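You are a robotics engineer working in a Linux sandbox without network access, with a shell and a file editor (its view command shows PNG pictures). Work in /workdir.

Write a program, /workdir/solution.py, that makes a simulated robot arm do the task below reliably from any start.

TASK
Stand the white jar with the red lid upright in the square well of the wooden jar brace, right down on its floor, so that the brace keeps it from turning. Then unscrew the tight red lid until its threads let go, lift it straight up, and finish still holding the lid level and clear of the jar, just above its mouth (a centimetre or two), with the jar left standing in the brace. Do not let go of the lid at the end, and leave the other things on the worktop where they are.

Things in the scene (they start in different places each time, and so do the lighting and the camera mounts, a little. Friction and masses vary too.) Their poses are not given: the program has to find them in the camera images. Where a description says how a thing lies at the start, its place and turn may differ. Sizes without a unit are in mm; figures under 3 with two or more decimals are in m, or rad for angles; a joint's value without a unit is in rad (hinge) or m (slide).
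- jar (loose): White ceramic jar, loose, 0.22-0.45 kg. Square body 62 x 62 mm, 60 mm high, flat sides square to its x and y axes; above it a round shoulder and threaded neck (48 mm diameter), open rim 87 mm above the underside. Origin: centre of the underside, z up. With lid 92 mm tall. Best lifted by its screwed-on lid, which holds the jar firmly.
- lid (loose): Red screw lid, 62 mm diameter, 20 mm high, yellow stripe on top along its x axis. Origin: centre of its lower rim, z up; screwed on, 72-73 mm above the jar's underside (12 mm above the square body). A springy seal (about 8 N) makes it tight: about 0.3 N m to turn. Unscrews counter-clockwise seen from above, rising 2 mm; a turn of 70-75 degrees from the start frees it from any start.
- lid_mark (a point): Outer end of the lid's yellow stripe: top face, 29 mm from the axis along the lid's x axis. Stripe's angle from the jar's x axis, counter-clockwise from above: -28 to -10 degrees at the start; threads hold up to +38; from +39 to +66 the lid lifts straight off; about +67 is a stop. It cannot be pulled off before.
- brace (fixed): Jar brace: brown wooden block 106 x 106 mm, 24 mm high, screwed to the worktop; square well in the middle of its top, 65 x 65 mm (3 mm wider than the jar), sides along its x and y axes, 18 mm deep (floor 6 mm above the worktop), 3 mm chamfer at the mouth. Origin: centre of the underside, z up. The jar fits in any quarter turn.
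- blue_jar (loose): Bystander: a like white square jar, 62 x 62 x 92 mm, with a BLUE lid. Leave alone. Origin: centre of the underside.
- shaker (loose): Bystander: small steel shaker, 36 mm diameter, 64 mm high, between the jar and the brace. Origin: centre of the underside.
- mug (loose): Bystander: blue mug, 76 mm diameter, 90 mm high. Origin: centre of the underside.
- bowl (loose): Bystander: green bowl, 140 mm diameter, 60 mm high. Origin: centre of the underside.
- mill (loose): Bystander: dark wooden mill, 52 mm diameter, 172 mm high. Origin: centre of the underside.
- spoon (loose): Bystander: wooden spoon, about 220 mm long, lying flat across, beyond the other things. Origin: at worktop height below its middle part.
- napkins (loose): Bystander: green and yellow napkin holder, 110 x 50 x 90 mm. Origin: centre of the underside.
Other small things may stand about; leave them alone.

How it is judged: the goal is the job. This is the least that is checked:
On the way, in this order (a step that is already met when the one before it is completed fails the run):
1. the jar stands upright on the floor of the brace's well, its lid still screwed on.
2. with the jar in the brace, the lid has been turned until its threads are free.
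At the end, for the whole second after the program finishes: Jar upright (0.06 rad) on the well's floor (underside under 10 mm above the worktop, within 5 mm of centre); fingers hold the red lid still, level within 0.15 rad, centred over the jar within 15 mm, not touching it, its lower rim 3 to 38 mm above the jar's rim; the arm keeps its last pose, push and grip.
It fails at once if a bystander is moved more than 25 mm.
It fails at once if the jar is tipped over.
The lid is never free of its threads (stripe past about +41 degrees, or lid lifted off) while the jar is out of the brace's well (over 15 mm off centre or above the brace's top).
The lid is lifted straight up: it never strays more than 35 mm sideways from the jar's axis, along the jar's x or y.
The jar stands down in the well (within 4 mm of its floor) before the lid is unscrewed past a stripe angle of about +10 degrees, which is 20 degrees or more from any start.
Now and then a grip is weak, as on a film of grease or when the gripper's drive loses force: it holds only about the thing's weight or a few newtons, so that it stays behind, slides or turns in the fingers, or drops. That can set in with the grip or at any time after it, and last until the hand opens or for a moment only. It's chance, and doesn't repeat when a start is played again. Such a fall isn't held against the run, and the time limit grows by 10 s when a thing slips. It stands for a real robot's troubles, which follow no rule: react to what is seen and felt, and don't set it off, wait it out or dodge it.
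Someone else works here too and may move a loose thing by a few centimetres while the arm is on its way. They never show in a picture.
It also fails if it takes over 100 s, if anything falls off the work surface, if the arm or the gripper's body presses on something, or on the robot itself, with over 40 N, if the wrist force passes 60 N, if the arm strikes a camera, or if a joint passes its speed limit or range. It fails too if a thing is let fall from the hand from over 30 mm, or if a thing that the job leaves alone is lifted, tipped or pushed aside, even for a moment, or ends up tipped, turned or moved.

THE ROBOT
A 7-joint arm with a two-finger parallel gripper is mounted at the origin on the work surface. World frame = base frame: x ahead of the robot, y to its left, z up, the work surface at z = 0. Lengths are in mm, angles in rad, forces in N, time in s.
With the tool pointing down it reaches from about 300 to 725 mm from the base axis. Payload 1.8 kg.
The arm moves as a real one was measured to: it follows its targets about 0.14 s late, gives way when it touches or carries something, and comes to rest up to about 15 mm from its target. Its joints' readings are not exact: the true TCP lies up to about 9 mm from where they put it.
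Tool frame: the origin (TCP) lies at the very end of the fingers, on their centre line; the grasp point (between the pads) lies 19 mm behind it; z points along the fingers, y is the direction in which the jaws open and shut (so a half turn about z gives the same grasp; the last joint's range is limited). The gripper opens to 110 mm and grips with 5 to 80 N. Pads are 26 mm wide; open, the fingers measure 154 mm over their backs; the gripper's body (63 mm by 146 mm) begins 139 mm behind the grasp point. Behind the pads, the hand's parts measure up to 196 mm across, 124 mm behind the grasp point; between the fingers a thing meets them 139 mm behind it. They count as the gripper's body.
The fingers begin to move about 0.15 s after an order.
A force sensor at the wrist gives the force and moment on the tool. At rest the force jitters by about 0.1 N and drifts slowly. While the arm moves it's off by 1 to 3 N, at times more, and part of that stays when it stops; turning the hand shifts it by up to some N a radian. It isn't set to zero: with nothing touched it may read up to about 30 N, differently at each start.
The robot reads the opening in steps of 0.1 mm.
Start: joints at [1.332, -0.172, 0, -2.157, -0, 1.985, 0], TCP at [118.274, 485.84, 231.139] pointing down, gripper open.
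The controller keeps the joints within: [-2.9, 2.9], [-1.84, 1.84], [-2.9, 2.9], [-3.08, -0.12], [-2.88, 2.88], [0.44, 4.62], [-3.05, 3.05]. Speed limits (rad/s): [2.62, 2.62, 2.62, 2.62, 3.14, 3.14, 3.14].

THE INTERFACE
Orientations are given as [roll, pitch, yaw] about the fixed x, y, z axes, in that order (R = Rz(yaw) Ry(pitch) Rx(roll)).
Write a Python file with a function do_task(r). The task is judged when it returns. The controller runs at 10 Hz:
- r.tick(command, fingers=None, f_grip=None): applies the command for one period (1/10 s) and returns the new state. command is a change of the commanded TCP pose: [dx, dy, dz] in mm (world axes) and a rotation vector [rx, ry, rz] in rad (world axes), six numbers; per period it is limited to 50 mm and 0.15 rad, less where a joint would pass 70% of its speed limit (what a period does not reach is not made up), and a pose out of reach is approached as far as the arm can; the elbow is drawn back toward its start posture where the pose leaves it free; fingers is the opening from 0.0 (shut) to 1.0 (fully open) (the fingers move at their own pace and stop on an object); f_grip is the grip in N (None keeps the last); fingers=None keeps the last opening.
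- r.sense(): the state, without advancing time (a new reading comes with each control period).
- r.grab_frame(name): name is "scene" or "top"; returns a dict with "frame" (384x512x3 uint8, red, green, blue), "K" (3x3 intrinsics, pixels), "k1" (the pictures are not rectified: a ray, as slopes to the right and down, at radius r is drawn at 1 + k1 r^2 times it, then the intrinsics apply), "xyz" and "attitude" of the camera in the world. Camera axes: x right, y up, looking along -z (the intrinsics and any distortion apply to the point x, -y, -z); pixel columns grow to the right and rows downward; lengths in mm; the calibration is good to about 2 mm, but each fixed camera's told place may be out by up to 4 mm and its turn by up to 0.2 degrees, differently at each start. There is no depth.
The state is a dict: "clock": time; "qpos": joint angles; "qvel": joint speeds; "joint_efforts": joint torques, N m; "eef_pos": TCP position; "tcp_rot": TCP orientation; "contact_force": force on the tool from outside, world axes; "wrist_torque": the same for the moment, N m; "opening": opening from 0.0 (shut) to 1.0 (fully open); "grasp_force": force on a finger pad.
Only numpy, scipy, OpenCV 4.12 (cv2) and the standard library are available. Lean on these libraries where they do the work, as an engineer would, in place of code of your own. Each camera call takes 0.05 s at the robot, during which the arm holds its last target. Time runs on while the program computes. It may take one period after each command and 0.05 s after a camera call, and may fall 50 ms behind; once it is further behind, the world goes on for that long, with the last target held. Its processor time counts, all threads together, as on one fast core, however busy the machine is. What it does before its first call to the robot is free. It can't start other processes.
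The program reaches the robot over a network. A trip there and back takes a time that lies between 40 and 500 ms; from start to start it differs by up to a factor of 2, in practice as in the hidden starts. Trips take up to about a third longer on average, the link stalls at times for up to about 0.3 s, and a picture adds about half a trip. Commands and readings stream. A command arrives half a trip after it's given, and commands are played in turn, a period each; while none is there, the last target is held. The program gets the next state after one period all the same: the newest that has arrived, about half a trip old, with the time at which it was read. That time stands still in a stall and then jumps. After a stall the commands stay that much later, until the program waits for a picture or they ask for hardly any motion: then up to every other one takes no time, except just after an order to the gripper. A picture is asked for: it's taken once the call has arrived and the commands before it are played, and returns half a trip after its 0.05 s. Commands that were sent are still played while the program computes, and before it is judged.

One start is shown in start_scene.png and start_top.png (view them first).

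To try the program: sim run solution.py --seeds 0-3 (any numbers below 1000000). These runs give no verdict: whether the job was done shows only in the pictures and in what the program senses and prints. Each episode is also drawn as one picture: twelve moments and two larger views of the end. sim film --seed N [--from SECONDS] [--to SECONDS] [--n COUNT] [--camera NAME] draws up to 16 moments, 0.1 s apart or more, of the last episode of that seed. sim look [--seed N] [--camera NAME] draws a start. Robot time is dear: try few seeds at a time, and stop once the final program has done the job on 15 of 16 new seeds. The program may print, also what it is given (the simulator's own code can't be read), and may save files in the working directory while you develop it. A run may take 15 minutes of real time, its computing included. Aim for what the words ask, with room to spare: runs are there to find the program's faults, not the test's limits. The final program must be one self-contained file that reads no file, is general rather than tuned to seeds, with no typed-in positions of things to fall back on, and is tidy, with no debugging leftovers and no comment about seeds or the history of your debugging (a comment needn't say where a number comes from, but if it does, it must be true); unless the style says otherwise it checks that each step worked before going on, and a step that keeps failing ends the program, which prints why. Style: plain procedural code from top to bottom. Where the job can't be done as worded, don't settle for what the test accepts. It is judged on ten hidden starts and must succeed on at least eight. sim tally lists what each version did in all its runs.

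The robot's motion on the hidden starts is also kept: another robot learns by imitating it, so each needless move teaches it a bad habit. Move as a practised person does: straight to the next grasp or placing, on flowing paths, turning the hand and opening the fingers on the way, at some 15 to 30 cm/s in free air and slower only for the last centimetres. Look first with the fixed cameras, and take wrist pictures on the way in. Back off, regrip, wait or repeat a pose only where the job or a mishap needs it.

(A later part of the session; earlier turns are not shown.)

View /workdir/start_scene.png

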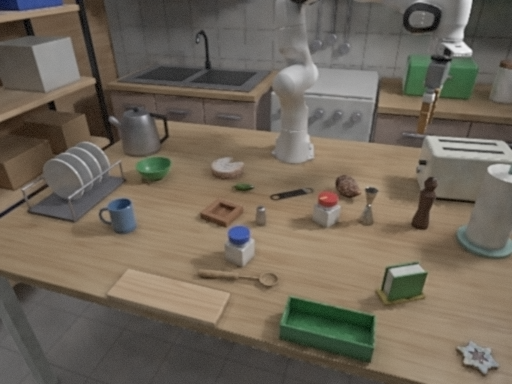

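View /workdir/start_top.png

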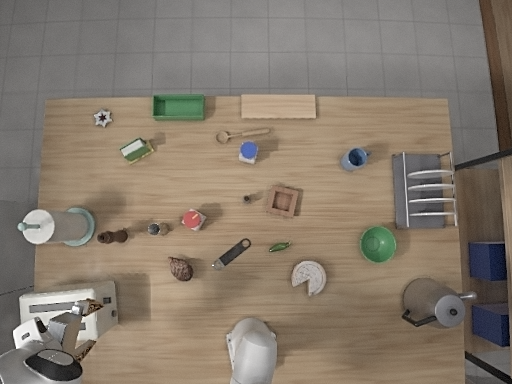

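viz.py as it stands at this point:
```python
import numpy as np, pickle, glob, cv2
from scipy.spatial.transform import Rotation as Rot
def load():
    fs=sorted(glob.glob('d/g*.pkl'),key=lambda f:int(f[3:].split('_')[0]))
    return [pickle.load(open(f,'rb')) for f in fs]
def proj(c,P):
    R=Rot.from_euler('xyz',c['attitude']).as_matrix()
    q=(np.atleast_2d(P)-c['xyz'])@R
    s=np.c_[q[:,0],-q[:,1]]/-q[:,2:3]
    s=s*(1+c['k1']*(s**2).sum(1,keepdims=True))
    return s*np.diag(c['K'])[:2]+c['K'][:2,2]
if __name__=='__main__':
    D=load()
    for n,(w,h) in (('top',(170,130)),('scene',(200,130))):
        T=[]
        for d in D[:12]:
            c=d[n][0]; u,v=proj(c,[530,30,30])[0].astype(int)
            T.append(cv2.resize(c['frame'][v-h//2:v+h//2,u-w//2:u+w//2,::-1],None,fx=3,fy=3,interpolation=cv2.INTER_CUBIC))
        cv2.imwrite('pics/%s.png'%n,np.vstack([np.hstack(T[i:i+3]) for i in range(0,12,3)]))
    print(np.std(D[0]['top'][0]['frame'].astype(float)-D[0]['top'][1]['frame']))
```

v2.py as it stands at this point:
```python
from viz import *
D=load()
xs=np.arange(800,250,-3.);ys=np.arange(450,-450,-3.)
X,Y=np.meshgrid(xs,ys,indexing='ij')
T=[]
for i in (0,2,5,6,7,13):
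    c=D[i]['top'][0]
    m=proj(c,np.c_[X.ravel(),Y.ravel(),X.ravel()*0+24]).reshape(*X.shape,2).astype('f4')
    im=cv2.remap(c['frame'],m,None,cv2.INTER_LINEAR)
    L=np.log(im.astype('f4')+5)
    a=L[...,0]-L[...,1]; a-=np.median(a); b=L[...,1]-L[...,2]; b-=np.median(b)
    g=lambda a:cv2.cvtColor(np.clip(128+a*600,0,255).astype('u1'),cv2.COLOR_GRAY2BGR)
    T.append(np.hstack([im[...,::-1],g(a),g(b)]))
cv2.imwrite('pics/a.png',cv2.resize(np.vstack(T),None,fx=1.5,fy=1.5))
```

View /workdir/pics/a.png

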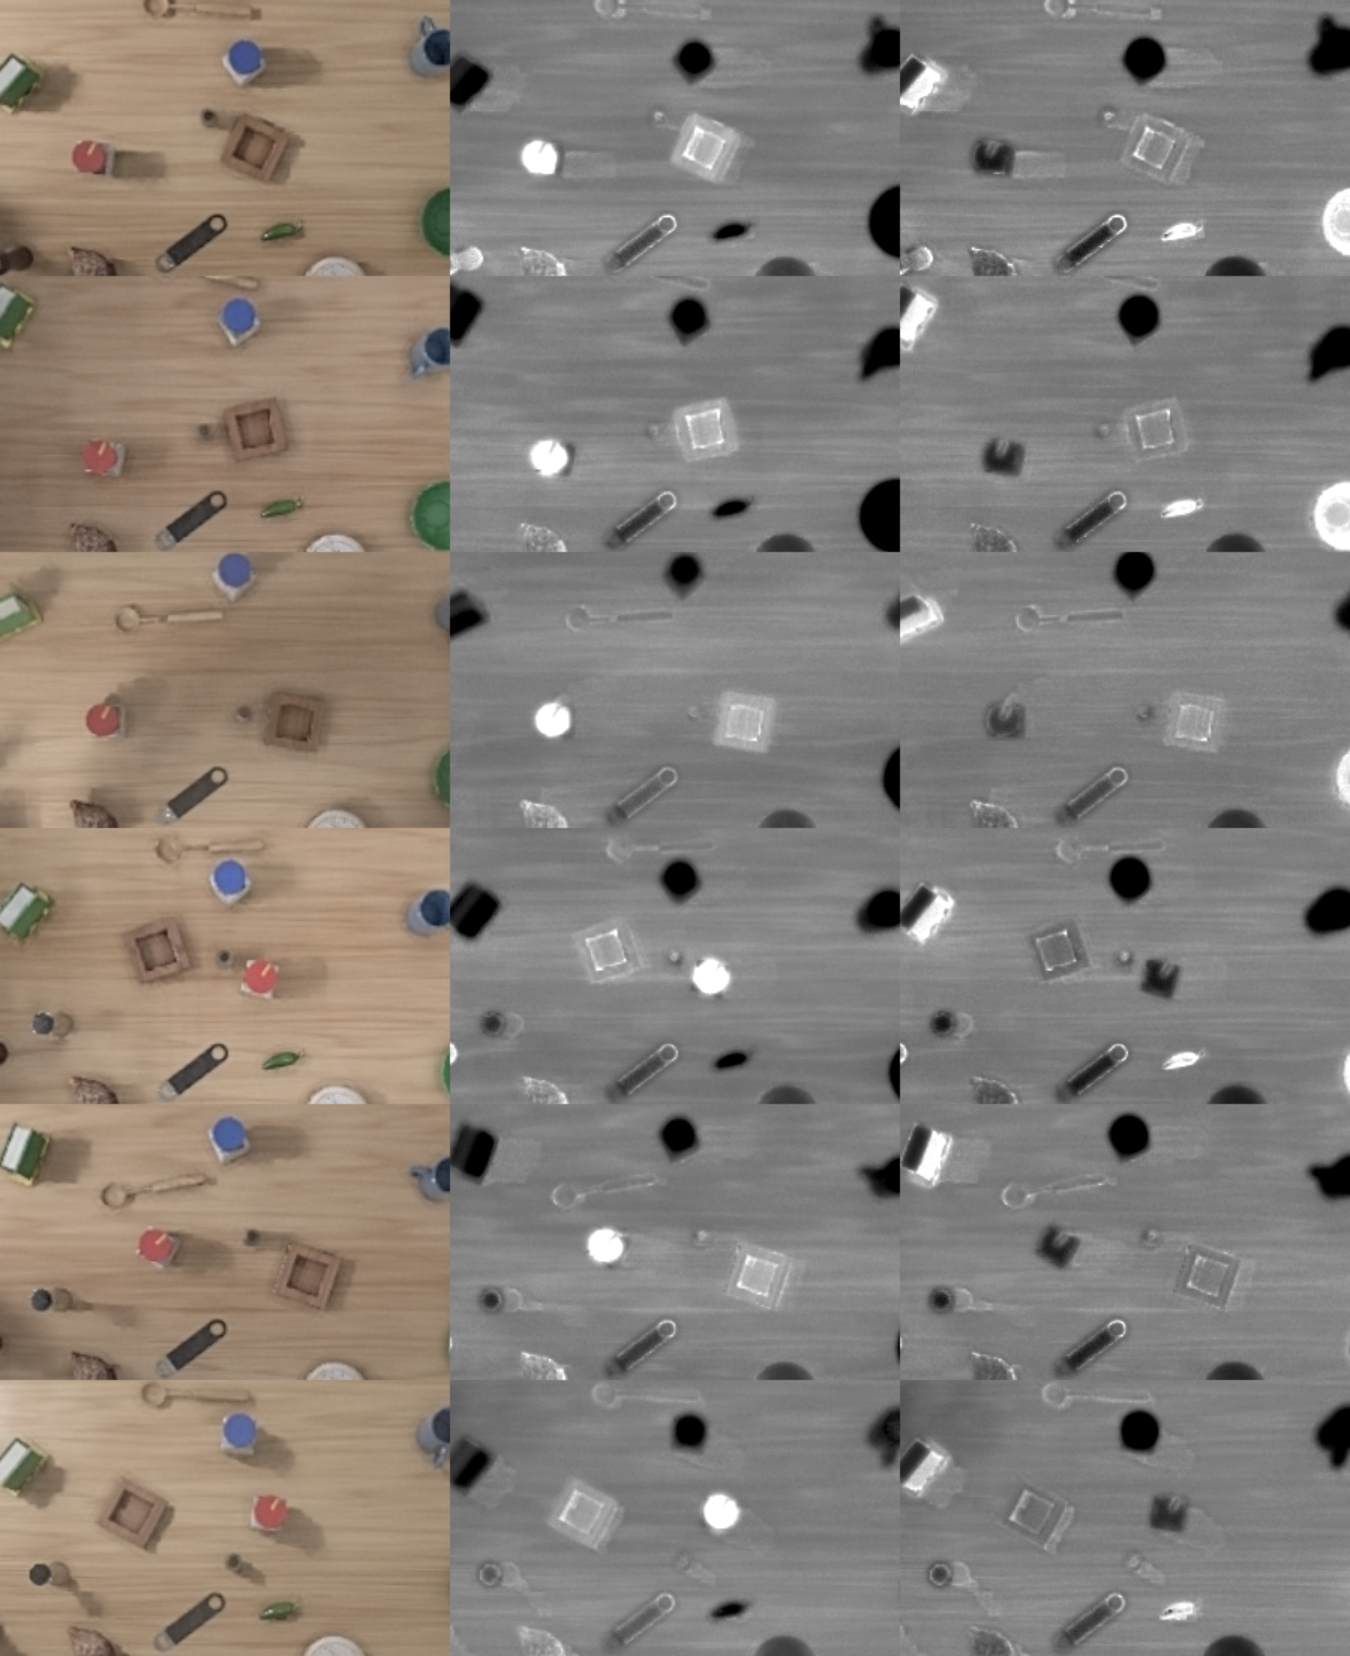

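```bash
cd /workdir; cat > vision.py <<'E'
import cv2
import numpy as np
from scipy.spatial.transform import Rotation
from scipy.special import expit

cv2.setNumThreads(1)

# Sizes of the things, mm.
JAR_HALF, BODY_TOP, NECK_R = 31.0, 60.0, 24.0
LID_R, LID_RIM, LID_TOP = 31.0, 72.0, 92.0
BRACE_HALF, BRACE_TOP, WELL_HALF, WELL_FLOOR, CHAMFER = 53.0, 24.0, 32.5, 6.0, 3.0
QUARTER = np.pi / 2
EDGE_BLUR = 0.36  # width of an edge in the pictures, pixels


# ---------------------------------------------------------------- cameras

def look(r, name):
    cam = dict(r.grab_frame(name))
    cam["R"] = Rotation.from_euler("xyz", cam["attitude"]).as_matrix()
    return cam


def project(cam, points):
    q = (np.atleast_2d(points) - cam["xyz"]) @ cam["R"]
    s = q[:, :2] * [1, -1] / -q[:, 2:]
    s = s * (1 + cam["k1"] * (s * s).sum(1, keepdims=True))
    return s * np.diag(cam["K"])[:2] + cam["K"][:2, 2]


def plan_view(cam, centre, half, height, step):
    """The picture resampled on a level square patch; returns it and its cells' x, y."""
    ticks = np.arange(-half, half + 1, step)
    xy = np.stack(np.meshgrid(centre[0] + ticks, centre[1] + ticks, indexing="ij"), -1)
    points = np.c_[xy.reshape(-1, 2), np.full(ticks.size ** 2, height)]
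    where = project(cam, points).reshape(xy.shape).astype(np.float32)
    view = cv2.remap(cam["frame"], where, None, cv2.INTER_LINEAR, borderMode=cv2.BORDER_REPLICATE)
    return view.astype(np.float32) + 5, xy


def redness(view):
    ratio = np.log(view[..., 0] / view[..., 1])
    return ratio - np.median(ratio)


def wrap(angle, period):
    return (angle + period / 2) % period - period / 2


# ---------------------------------------------------------------- shapes drawn into a picture

def ring(pose, radius, height, sides):
    """A level regular polygon about the axis of a pose (x, y, z, yaw), by its corner radius."""
    a = pose[3] + (np.arange(sides) - 0.5) * 2 * np.pi / sides
    return pose[:3] + np.c_[radius * np.cos(a), radius * np.sin(a), np.full(sides, height)]


def square(pose, half, height):
    return ring(pose, half * np.sqrt(2), height, 4)


def cover(cam, pixels, points):
    """How much of each pixel the convex hull of the points covers."""
    uv = project(cam, points)
    uv = uv[cv2.convexHull(uv.astype(np.float32), returnPoints=False)[:, 0]]
    edge = np.roll(uv, -1, 0) - uv
    inward = np.c_[-edge[:, 1], edge[:, 0]] / (np.hypot(*edge.T)[:, None] + 1e-9)
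    depth = inward @ pixels.T - (inward * uv).sum(1)[:, None]
    if len(points) == 4:
        return expit(depth / EDGE_BLUR).prod(0)
    return expit(depth.min(0) / EDGE_BLUR)


def walls(cam, pixels, lower, upper, inside=False):
    """Covers of the four walls between two squares; zero for those that face away."""
    covers = []
    for i in range(4):
        quad = np.array([lower[i], lower[(i + 1) % 4], upper[(i + 1) % 4], upper[i]])
        a, b = project(cam, quad[1:3]) - project(cam, quad[0])
        seen = (a[0] * b[1] - a[1] * b[0] > 0) == inside
        covers.append(cover(cam, pixels, quad) if seen else np.zeros(len(pixels)))
    return covers


def jar_faces(cam, pixels, pose):
    base, shoulder = square(pose, JAR_HALF, 0), square(pose, JAR_HALF, BODY_TOP)
    round_pose = np.r_[pose[:3], 0]
    lid_top = ring(round_pose, LID_R, LID_TOP, 20)
    lid = cover(cam, pixels, np.r_[lid_top, ring(round_pose, LID_R, LID_RIM, 20)])
    top = cover(cam, pixels, lid_top)
    neck = cover(cam, pixels, np.r_[ring(round_pose, NECK_R + 4, BODY_TOP, 12), ring(round_pose, NECK_R, LID_RIM, 12)])
    body = walls(cam, pixels, base, shoulder) + [cover(cam, pixels, shoulder)]
    return [face * (1 - neck) * (1 - lid) for face in body] + [neck * (1 - lid), lid - top, top]


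def brace_faces(cam, pixels, pose):
    top = square(pose, BRACE_HALF, BRACE_TOP)
    rim = square(pose, WELL_HALF + CHAMFER, BRACE_TOP)
    throat = square(pose, WELL_HALF, BRACE_TOP - CHAMFER)
    floor = square(pose, WELL_HALF, WELL_FLOOR)
    mouth = cover(cam, pixels, rim)
    shaft = cover(cam, pixels, throat)
    well = walls(cam, pixels, floor, throat, True) + [cover(cam, pixels, floor)]
    return (walls(cam, pixels, square(pose, BRACE_HALF, 0), top) + [cover(cam, pixels, top) - mouth]
            + walls(cam, pixels, throat, rim, True) + [face * np.minimum(shaft, mouth) for face in well])


def fit(cam, faces, pose, free=(0, 1, 3), steps=6, hidden=()):
    """Adjusts a pose until the shape, each face in a flat colour of its own, matches the picture.

    hidden lists convex things (as points) whose pixels are left out.
    Returns the pose and the misfit, the share of the local contrast that is left unexplained."""
    pose = np.array(pose, float)
    half, height = (JAR_HALF, LID_TOP) if faces is jar_faces else (BRACE_HALF, BRACE_TOP)
    mask = np.zeros(cam["frame"].shape[:2], np.uint8)
    paint(cam, mask, np.r_[square(pose, half, 0), square(pose, half, height)], 1, 7)
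    for points in hidden:
        paint(cam, mask, points, 0, 3)
    rows, cols = np.nonzero(mask)
    if rows.size < 100:
        return pose, 1.0
    pixels = np.c_[cols, rows].astype(float)
    colours = cam["frame"][rows, cols].astype(float)
    bearing = np.arctan2(rows - rows.mean(), cols - cols.mean())
    sectors = np.maximum(0, 1 - np.abs(wrap(bearing * 7 / np.pi - np.arange(14)[:, None], 14)))

    def layers(at):
        shape = np.array(faces(cam, pixels, at))
        return np.r_[shape, sectors * (1 - shape.sum(0))].T

    nudges = np.diag([0.3, 0.3, 0.3, 0.01])[list(free)]
    weight = np.ones((rows.size, 1))
    for _ in range(steps):
        basis = layers(pose)
        weighted = basis * weight
        solver = np.linalg.solve(weighted.T @ basis + 0.02 * np.eye(basis.shape[1]), weighted.T)
        shades = solver @ (colours - colours.mean(0))
        error = colours - colours.mean(0) - basis @ shades
        slopes = [(layers(pose + nudge) - basis) @ shades for nudge in nudges]
        slopes = np.array([(np.sqrt(weight) * (s - basis @ (solver @ s))).ravel() for s in slopes]).T
        move = np.linalg.lstsq(slopes, (np.sqrt(weight) * error).ravel(), rcond=None)[0]
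        pose += np.clip(1.4 * move, -12, 12) @ nudges
        size = (error ** 2).sum(1, keepdims=True)
        weight = 1 / (1 + size / (6 * np.median(size)))
        if np.abs(move).max() < 0.2:
            break
    return pose, np.abs(error).mean() / np.abs(colours - colours.mean(0)).mean()


def paint(cam, mask, points, value, border):
    outline = cv2.convexHull(np.round(project(cam, points)).astype(np.int32))
    cv2.fillConvexPoly(mask, outline, value)
    cv2.polylines(mask, [outline], True, value, border)


# ---------------------------------------------------------------- finding things

def find_lid(cam, centre, half, height, blue=False):
    """x, y of the best lid-sized disc of the colour within a level patch, or None."""
    view, xy = plan_view(cam, centre, half, height, 4.0)
    red, green, blu = np.moveaxis(view, -1, 0)
    lid = (blu > 1.35 * red) & (blu > 1.3 * green) if blue else (red > 1.65 * green) & (red > 1.5 * blu) & (green < 1.25 * blu) & (red > 70)
    offsets = np.hypot(*np.mgrid[-12:13, -12:13]) * 4.0
    disc, around = offsets <= LID_R, (offsets > LID_R + 6) & (offsets < LID_R + 16)
    score = cv2.filter2D(lid.astype(np.float32), -1, disc / disc.sum() - 0.5 * around / around.sum())
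    best = np.unravel_index(score.argmax(), score.shape)
    return xy[best] if score[best] > 0.3 else None


def stripe_angle(cam, pose):
    """World direction of the lid's yellow stripe."""
    view, xy = plan_view(cam, pose, 24, pose[2] + LID_TOP, 2.0)
    offset = xy - pose[:2]
    radius = np.linalg.norm(offset, axis=-1)
    band = (radius > 8) & (radius < 24)
    green = view[..., 1][band]
    weight = np.maximum(0, green - (np.median(green) + green.max()) / 2)
    x, y = weight @ offset[band]
    return np.arctan2(y, x)


def find_brace(cam):
    """Rough pose of the reddish-brown square within the arm's reach, or None."""
    view, xy = plan_view(cam, (400, 0), 480, BRACE_TOP, 5.0)
    ratio = redness(view)
    brown = np.where(ratio < 0.4, np.clip(ratio, 0, 0.12), 0).astype(np.float32) / 0.12
    reach = np.linalg.norm(xy, axis=-1)
    u, v = np.mgrid[-19:20, -19:20] * 5.0
    best, pose = 0.35, None
    for yaw in np.arange(0, QUARTER, QUARTER / 12):
        c, s = np.cos(yaw), np.sin(yaw)
        out = np.maximum(np.abs(c * u + s * v), np.abs(c * v - s * u)) - BRACE_HALF
        block, around = out < 0, (out > 2) & (out < 14)
        score = cv2.filter2D(brown, -1, block / block.sum() - around / around.sum())
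        score[(reach < 280) | (reach > 760)] = 0
        if score.max() > best:
            best, pose = score.max(), np.r_[xy[np.unravel_index(score.argmax(), score.shape)], 0, yaw]
    return pose
E
cat > v3.py <<'E'
from viz import *
import time,sys
from vision import *
import vision
np.set_printoptions(precision=1,suppress=True,linewidth=200)
D=load(); T=[]
def ov(c,f,p):
    u,v=project(c,p[:3]+[0,0,30])[0].astype(int)
    im=cv2.resize(c['frame'][v-28:v+28,u-28:u+28,::-1],None,fx=4,fy=4,interpolation=cv2.INTER_CUBIC)
    L=[square(p,31,0),square(p,31,60),ring(p,31,92,20)] if f is jar_faces else [square(p,53,0),square(p,53,24),square(p,35.5,24)]
    for l in L:
        for q in project(c,l): cv2.circle(im,tuple((((q-[u-28,v-28]+.5)*4-.5)*16).astype(int)),16,(0,255,0),-1,cv2.LINE_AA,4)
    return im
E=[]
for i,d in enumerate(D):
    o=[]
    for k in (0,1):
        t,s=d['top'][k],d['scene'][k]
        for c in (t,s): c['R']=Rotation.from_euler('xyz',c['attitude']).as_matrix()
        t0=time.process_time()
        l=find_lid(t,(400,0),480,92); b0=find_brace(t); bl=find_lid(t,(500,0),480,92,True)
        st=stripe_angle(t,np.r_[l,0,0]); t1=time.process_time()
        jt,e1=fit(t,jar_faces,np.r_[l,0,st+.33],steps=10); st=stripe_angle(t,jt)
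        bt,e2=fit(t,brace_faces,b0,steps=10)
        hid=[np.r_[ring(np.r_[bl,0,0],42,0,12),ring(np.r_[bl,0,0],42,60,12),ring(np.r_[bl,0,0],33,92,12)]]
        js,e3=fit(s,jar_faces,jt,hidden=hid,steps=10); bs,e4=fit(s,brace_faces,bt+np.r_[js[:2]-jt[:2],0,0],hidden=hid,steps=10)
        dg=np.array([1,1,1,57.3])
        o.append(np.r_[(js-jt)*dg,(bs-bt)*dg])
        if k==0: print(i,jt*dg,bt*dg,'st %.0f'%((st-jt[3])*57.3),'e %.2f %.2f %.2f %.2f'%(e1,e2,e3,e4),'t %.2f %.2f'%(t1-t0,time.process_time()-t1),o[0][[0,1,3]],o[0][[4,5,7]],end=' ')
    print((o[1]-o[0])[[0,1,3,4,5,7]]);E.append(o[0])
    T.append(np.hstack([ov(t,jar_faces,jt),ov(s,jar_faces,js),ov(t,brace_faces,bt),ov(s,brace_faces,bs)]))
E=np.array(E);print(E.mean(0),E.std(0),(E[:,:4]-E[:,4:]).mean(0),(E[:,:4]-E[:,4:]).std(0))
cv2.imwrite('pics/a.png',np.hstack([np.vstack(T[:8]),np.vstack(T[8:16])]))
E
OMP_NUM_THREADS=1 python3 v3.py
```

View /workdir/pics/a.png

```text
0 [481.2 257.8   0.   -9.9] [507.3 -60.3   0.   63.9] st -10 e 0.36 0.58 0.38 0.35 t 0.07 0.30 [-3.4 -0.4  1.6] [-5.6  2.   1.5] [-1.  -0.1 -3.7  0.   0.2 -0.6]
1 [ 446.6 -219.5    0.    -8.7] [519.5  99.5   0.   70.2] st -7 e 0.30 0.33 0.35 0.18 t 0.06 0.34 [2.2 3.5 2.5] [1.5 3.5 0.5] [ 0.2 -0.1  0.3  0.2 -0.1 -1.8]
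2 [438.  241.1   0.  -11.1] [496.  -57.2   0.   11.6] st -21 e 0.58 0.54 0.46 0.24 t 0.06 0.33 [-6.2 -4.7  1.6] [-1.9 -5.   1.5] [ 1.2  0.3 -3.   0.  -0.3  0.2]
3 [ 409.6 -128.9    0.    41.7] [587.5 181.    0.   -4.3] st -21 e 0.37 0.43 0.29 0.24 t 0.06 0.31 [ 8.5 -3.  -2.6] [11.5 -0.8 -0.9] [ 0.1 -0.2  0.2 -0.  -0.1  0.3]
4 [ 546.6 -247.4    0.    -0.3] [530.7 336.5   0.   63.5] st -6 e 0.34 0.49 0.31 0.29 t 0.05 0.31 [-0.7 -4.8  5.5] [ 0.7 -3.5 -0.1] [-0.2  0.1  0.3 -0.   0.1 -0.1]
5 [462.4 232.    0.    3.5] [ 463.3 -135.9    0.    -7.9] st -29 e 0.28 0.44 0.34 0.20 t 0.06 0.29 [-3.1 -2.1 -5.9] [-1.4 -6.1 -0.8] [ 0.5 -0.2  1.8 -0.1  0.2  0. ]
Traceback (most recent call last):
  File "/workdir/v3.py", line 24, in <module>
    bt,e2=fit(t,brace_faces,b0,steps=10)
          ~~~^^^^^^^^^^^^^^^^^^^^^^^^^^^
  File "/workdir/vision.py", line 116, in fit
    paint(cam, mask, np.r_[square(pose, half, 0), square(pose, half, height)], 1, 7)
                           ~~~~~~^^^^^^^^^^^^^^^
  File "/workdir/vision.py", line 59, in square
    return ring(pose, half * np.sqrt(2), height, 4)
  File "/workdir/vision.py", line 54, in ring
    a = pose[3] + (np.arange(sides) - 0.5) * 2 * np.pi / sides
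        ~~~~^^^
IndexError: too many indices for array: array is 0-dimensional, but 1 were indexed
```

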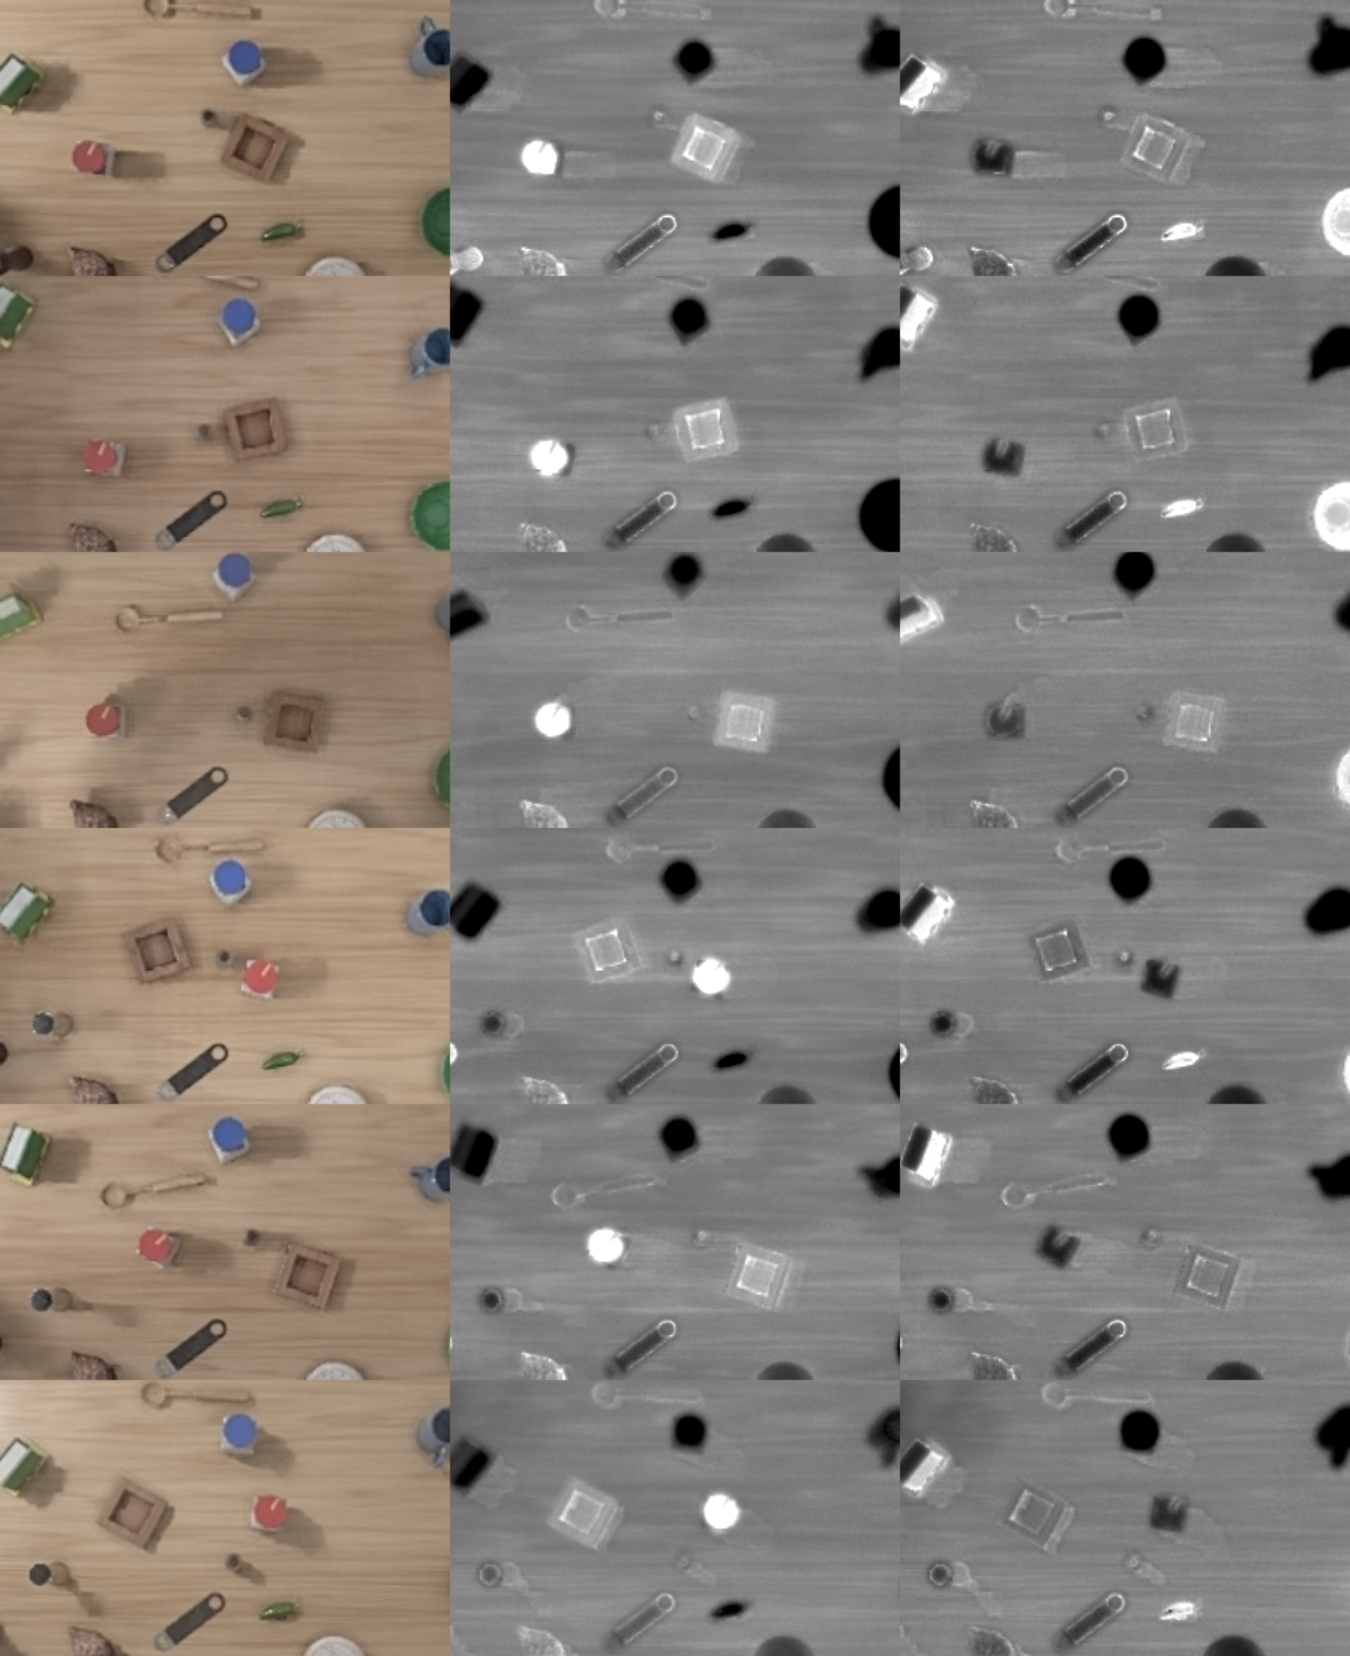

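```bash
cd /workdir; python3 - <<'E'
s=open('vision.py').read()
s=s.replace("""    brown = np.where(ratio < 0.4, np.clip(ratio, 0, 0.12), 0).astype(np.float32) / 0.12
""","""    dark = np.log(cv2.medianBlur(view[..., 1].astype(np.uint8), 51) / view[..., 1])
    brown = (np.clip(ratio / 0.06, 0, 1) * np.clip(dark / 0.2, 0, 1) * (ratio < 0.4)).astype(np.float32)
""").replace("    return pose\n","    print('%.2f'%best,end=' ')\n    return pose\n")
s=s.replace("""    ratio = np.log(view[..., 0] / view[..., 1])
    return ratio - np.median(ratio)""","""    ratio = np.log(view[..., 0] / view[..., 1])
    return ratio - np.median(ratio)""")
open('vision.py','w').write(s)
E
OMP_NUM_THREADS=1 python3 v3.py
```

View /workdir/pics/a.png

```text
0.73 0 [481.2 257.8   0.   -9.9] [507.3 -60.3   0.   63.9] st -10 e 0.36 0.58 0.38 0.35 t 0.08 0.42 [-3.4 -0.4  1.6] [-5.6  2.   1.5] 0.73 [-1.  -0.1 -3.7  0.   0.2 -0.6]
0.80 1 [ 446.6 -219.5    0.    -8.7] [519.5  99.5   0.   70.2] st -7 e 0.30 0.33 0.35 0.18 t 0.07 0.41 [2.2 3.5 2.5] [1.5 3.5 0.5] 0.80 [ 0.2 -0.1  0.3  0.2 -0.1 -1.8]
0.61 2 [438.  241.1   0.  -11.1] [496.4 -63.5   0.   13.5] st -21 e 0.58 0.53 0.46 0.24 t 0.07 0.41 [-6.2 -4.7  1.6] [-1.8 -0.1 -0. ] 0.61 [ 1.2  0.3 -3.  -0.5  0.2 -0.2]
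0.86 3 [ 409.6 -128.9    0.    41.7] [587.5 181.    0.   -4.3] st -21 e 0.37 0.43 0.29 0.24 t 0.08 0.42 [ 8.5 -3.  -2.6] [11.5 -0.8 -0.9] 0.86 [ 0.1 -0.2  0.2 -0.  -0.1  0.3]
0.65 4 [ 546.6 -247.4    0.    -0.3] [530.7 336.5   0.   63.5] st -6 e 0.34 0.49 0.31 0.29 t 0.08 0.40 [-0.7 -4.8  5.5] [ 0.7 -3.5 -0.1] 0.65 [-0.2  0.1  0.3 -0.   0.1 -0.1]
0.74 5 [462.4 232.    0.    3.5] [ 464.3 -136.     0.    -7.1] st -29 e 0.28 0.48 0.34 0.20 t 0.05 0.27 [-3.1 -2.1 -5.9] [-2.4 -6.  -1.6] 0.75 [ 0.5 -0.2  1.8  0.1  0.2 -0.1]
0.49 6 [494.7 -66.4   0.  -12.3] [550.1 136.    0.    5.5] st -22 e 0.45 0.63 0.38 0.26 t 0.06 0.23 [-1.3 -0.3 -1.5] [ 5.6  5.3 12.3] 0.48 [-0.8 -0.   5.7 -0.1  0.   0.8]
0.47 7 [512.5 132.    0.  -13.1] [ 451.4 -175.5    0.    -1.9] st -29 e 0.38 0.78 0.40 0.25 t 0.05 0.23 [ -9.9  -2.9 -14.4] [  0.    7.6 -15.3] 0.46 [-0.8 -0.4  2.1 -0.1 -1.1  0.2]
0.51 8 [ 571.6 -205.3    0.     6. ] [620.4 181.8   0.   21.1] st -19 e 0.32 0.46 0.33 0.42 t 0.05 0.28 [-4.5 -0.3 -3.4] [12.4 10.5  4.3] 0.51 [ 0.3  0.1 -0.3  0.4 -0.1 -0.2]
0.80 9 [485.3 204.1   0.   12.1] [ 564.7 -199.6    0.    -6.7] st -27 e 0.48 0.48 0.36 0.21 t 0.05 0.38 [ 7.9 -0.1  3.7] [ 8.7  1.6 -0.1] 0.79 [ 0.3  0.   0.2 -1.3  0.2  0.3]
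0.74 10 [589.  180.    0.  -17.2] [ 369.7 -256.2    0.    67.5] st -21 e 0.32 0.43 0.35 0.17 t 0.07 0.28 [  2.4  -5.8 -13.1] [ 1.7 -9.1  1.4] 0.74 [-0.4 -0.2  1.9  0.2  0.8 -0.5]
0.63 11 [603.   56.1   0.  -37.2] [ 574.5 -138.1    0.     8.8] st -15 e 0.46 0.61 0.37 0.27 t 0.05 0.25 [ 2.8  1.6 -3.4] [15.8 10.8  7.9] 0.64 [-0.6  0.   1.6 -0.   0.5 -0.9]
0.56 12 [ 551.  -221.2    0.   -14.8] [583.6 203.    0.   68.7] st -18 e 0.36 0.47 0.23 0.28 t 0.05 0.25 [ 4.1 -1.8 -6.5] [11.9 -2.9 -1.7] 0.55 [ 0.2  0.1  0.2  0.5 -0.5  0.3]
0.70 13 [529.  -86.9   0.    7.4] [534.5 186.1   0.   61.6] st -24 e 0.39 0.40 0.34 0.20 t 0.06 0.39 [ -4.6  -1.9 -14.6] [-3.3 -1.4 -0.1] 0.70 [-0.1 -0.   0.  -0.   0.  -0.1]
0.63 14 [ 583.1 -146.2    0.    48.5] [634.3 146.3   0.    2.9] st -12 e 0.40 0.60 0.29 0.39 t 0.05 0.22 [-3.4 -1.8  0.6] [10.6  2.7  3.8] 0.63 [ 0.2  0.1  0.2 -0.3 -0.3 -0.2]
0.71 
Traceback (most recent call last):
  File "/workdir/v3.py", line 22, in <module>
    st=stripe_angle(t,np.r_[l,0,0]); t1=time.process_time()
  File "/workdir/vision.py", line 172, in stripe_angle
    view, xy = plan_view(cam, pose, 24, pose[2] + LID_TOP, 2.0)
               ~~~~~~~~~^^^^^^^^^^^^^^^^^^^^^^^^^^^^^^^^^^^^^^^
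  File "/workdir/vision.py", line 34, in plan_view
    xy = np.stack(np.meshgrid(centre[0] + ticks, centre[1] + ticks, indexing="ij"), -1)
                              ~~~~~~~~~~^~~~~~~
TypeError: unsupported operand type(s) for +: 'NoneType' and 'float'
```

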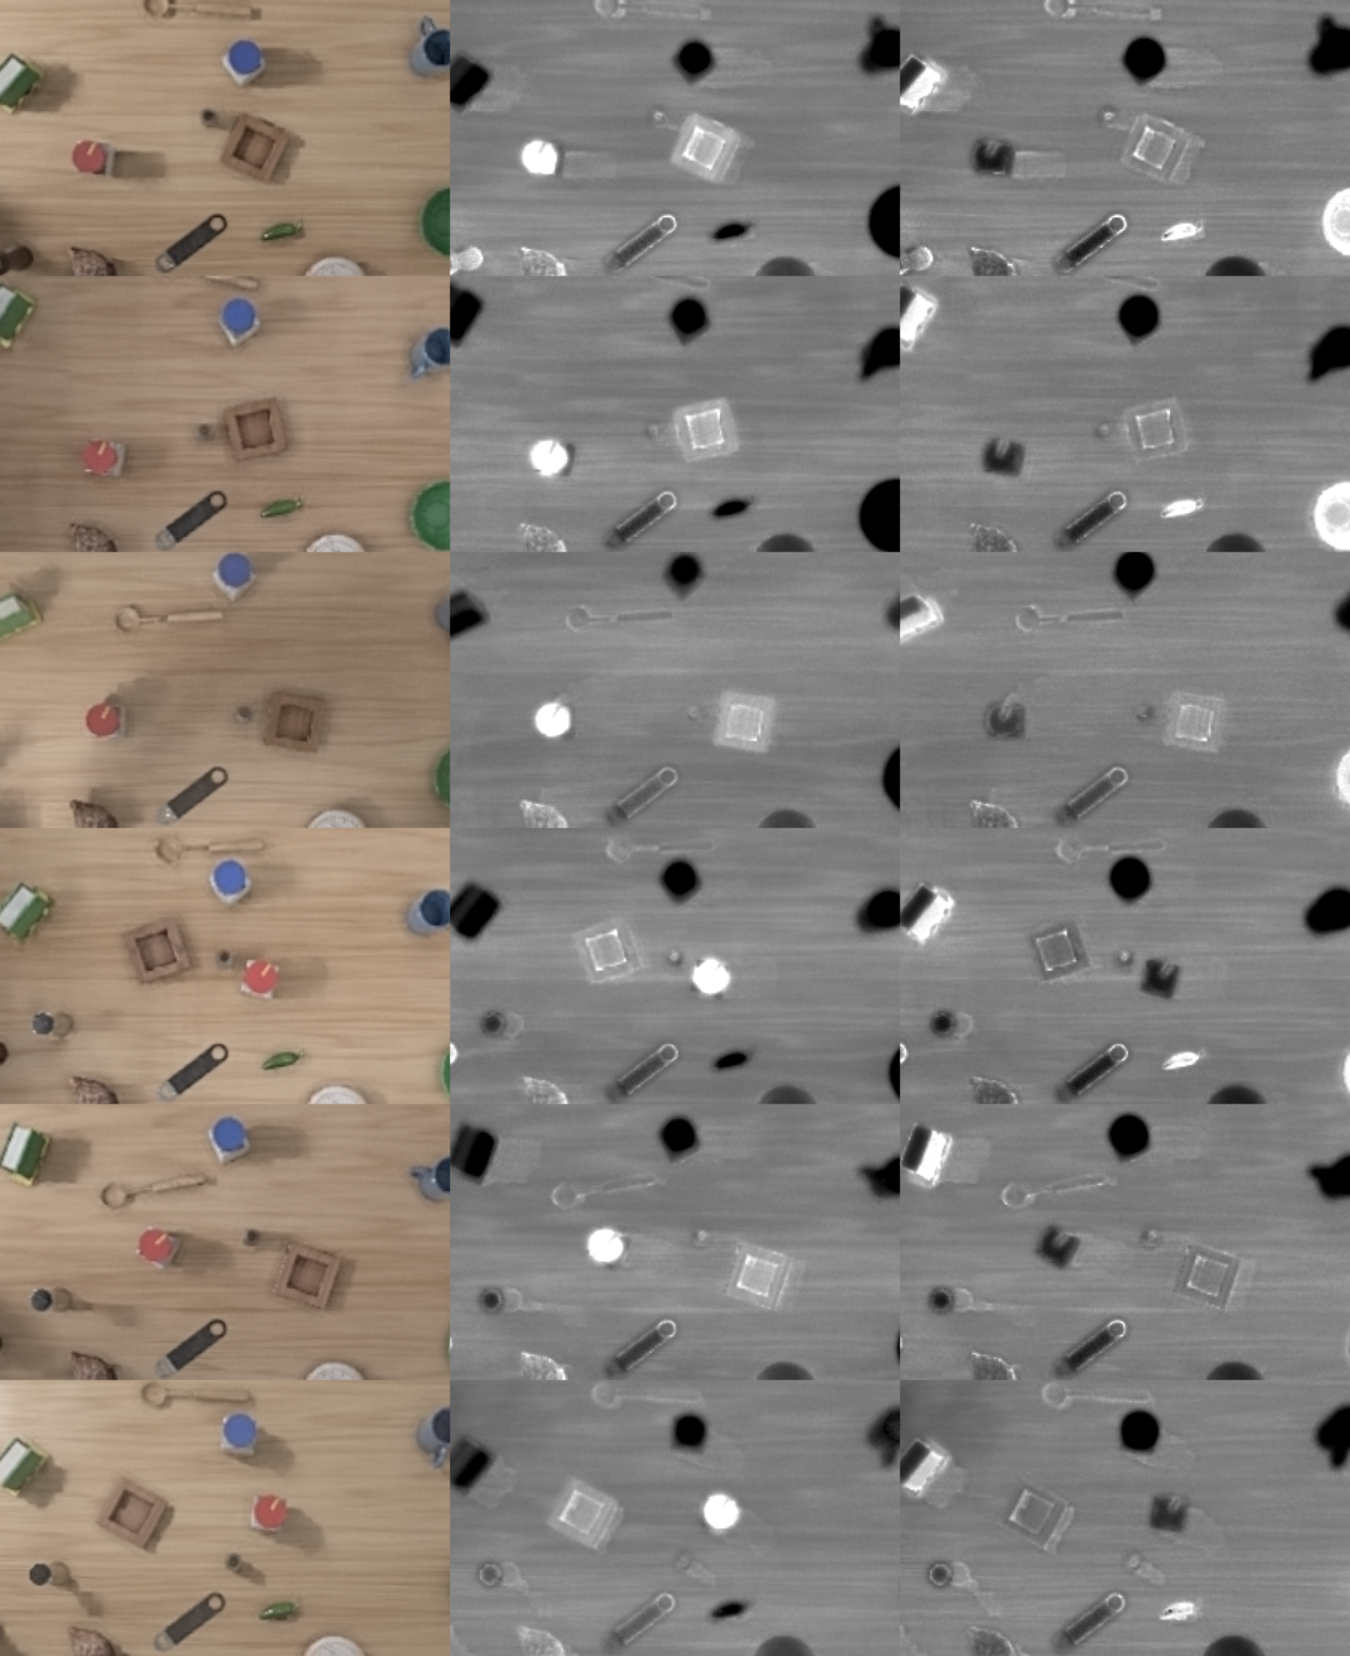

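```bash
cd /workdir; python3 - <<'E'
s=open('vision.py').read()
a=s.index("    red, green, blu = np"); b=s.index("    offsets = np.hypot")
s=s[:a]+"""    red, green, blu = np.moveaxis(np.log(view), -1, 0)
    tint = blu - np.maximum(red, green) + 0.1 if blue else red - 2 * green + blu
    lid = np.clip((tint - 0.1) / 0.2, 0, 1) * (blue | (red - blu > 0.3)) * (view.max(-1) > 70)
"""+s[b:]
s=s.replace("    return xy[best] if","    print('L%.2f'%score[best],end=' ')\n    return xy[best] if")
open('vision.py','w').write(s)
E
OMP_NUM_THREADS=1 python3 v3.py | cut -c1-90
```

```text
L0.93 0.73 L0.98 0 [481.9 257.4   0.   -9.5] [507.3 -60.3   0.   63.9] st -10 e 0.34 0.58 
L0.96 0.80 L0.98 1 [ 444.9 -219.3    0.    -6.9] [519.5  99.5   0.   70.2] st -7 e 0.30 0.
L0.95 0.61 L0.99 2 [438.  240.8   0.   -8.8] [496.4 -63.5   0.   13.5] st -22 e 0.52 0.53 
L0.95 0.86 L0.98 3 [ 409.5 -128.6    0.    40.9] [587.5 181.    0.   -4.3] st -21 e 0.38 0
L0.96 0.65 L0.99 4 [ 548.3 -247.4    0.     0.5] [530.7 336.5   0.   63.5] st -8 e 0.33 0.
L0.91 0.74 L0.95 5 [460.7 232.3   0.    1.4] [ 464.3 -136.     0.    -7.1] st -25 e 0.28 0
L0.97 0.49 L0.99 6 [494.7 -66.4   0.  -12.3] [550.1 136.    0.    5.5] st -22 e 0.45 0.63 
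L0.97 0.47 L0.98 7 [512.8 132.3   0.  -19.6] [ 451.4 -175.5    0.    -1.9] st -25 e 0.37 0
L0.94 0.51 L0.97 8 [ 571.6 -205.3    0.     6. ] [620.4 181.8   0.   21.1] st -19 e 0.32 0
L0.94 0.80 L0.96 9 [485.2 204.1   0.   12.3] [ 564.7 -199.6    0.    -6.7] st -27 e 0.48 0
L0.90 0.74 L0.99 10 [588.3 180.6   0.  -18. ] [ 369.7 -256.2    0.    67.5] st -20 e 0.32 
L0.88 0.63 L0.98 11 [605.7  57.7   0.  -40.7] [ 574.5 -138.1    0.     8.8] st -23 e 0.40 
L0.94 0.56 L0.99 12 [ 551.  -221.2    0.   -14.8] [583.6 203.    0.   68.7] st -18 e 0.36 
L0.93 0.70 L0.97 13 [530.3 -84.9   0.   -6.3] [534.5 186.1   0.   61.6] st -19 e 0.34 0.40
L0.98 0.63 L0.99 14 [ 581.8 -144.7    0.    42.9] [634.3 146.3   0.    2.9] st -14 e 0.39 
L0.88 0.71 L0.98 15 [524.5 348.8   0.  -15.5] [ 613.2 -231.2    0.    -2.7] st -12 e 0.37 
[-0.5 -1.9  0.  -0.9  4.7  1.9  0.   0.4] [5.  2.5 0.  5.  6.3 5.7 0.  5.6] [-5.2 -3.8  0.
```

View /workdir/pics/a.png

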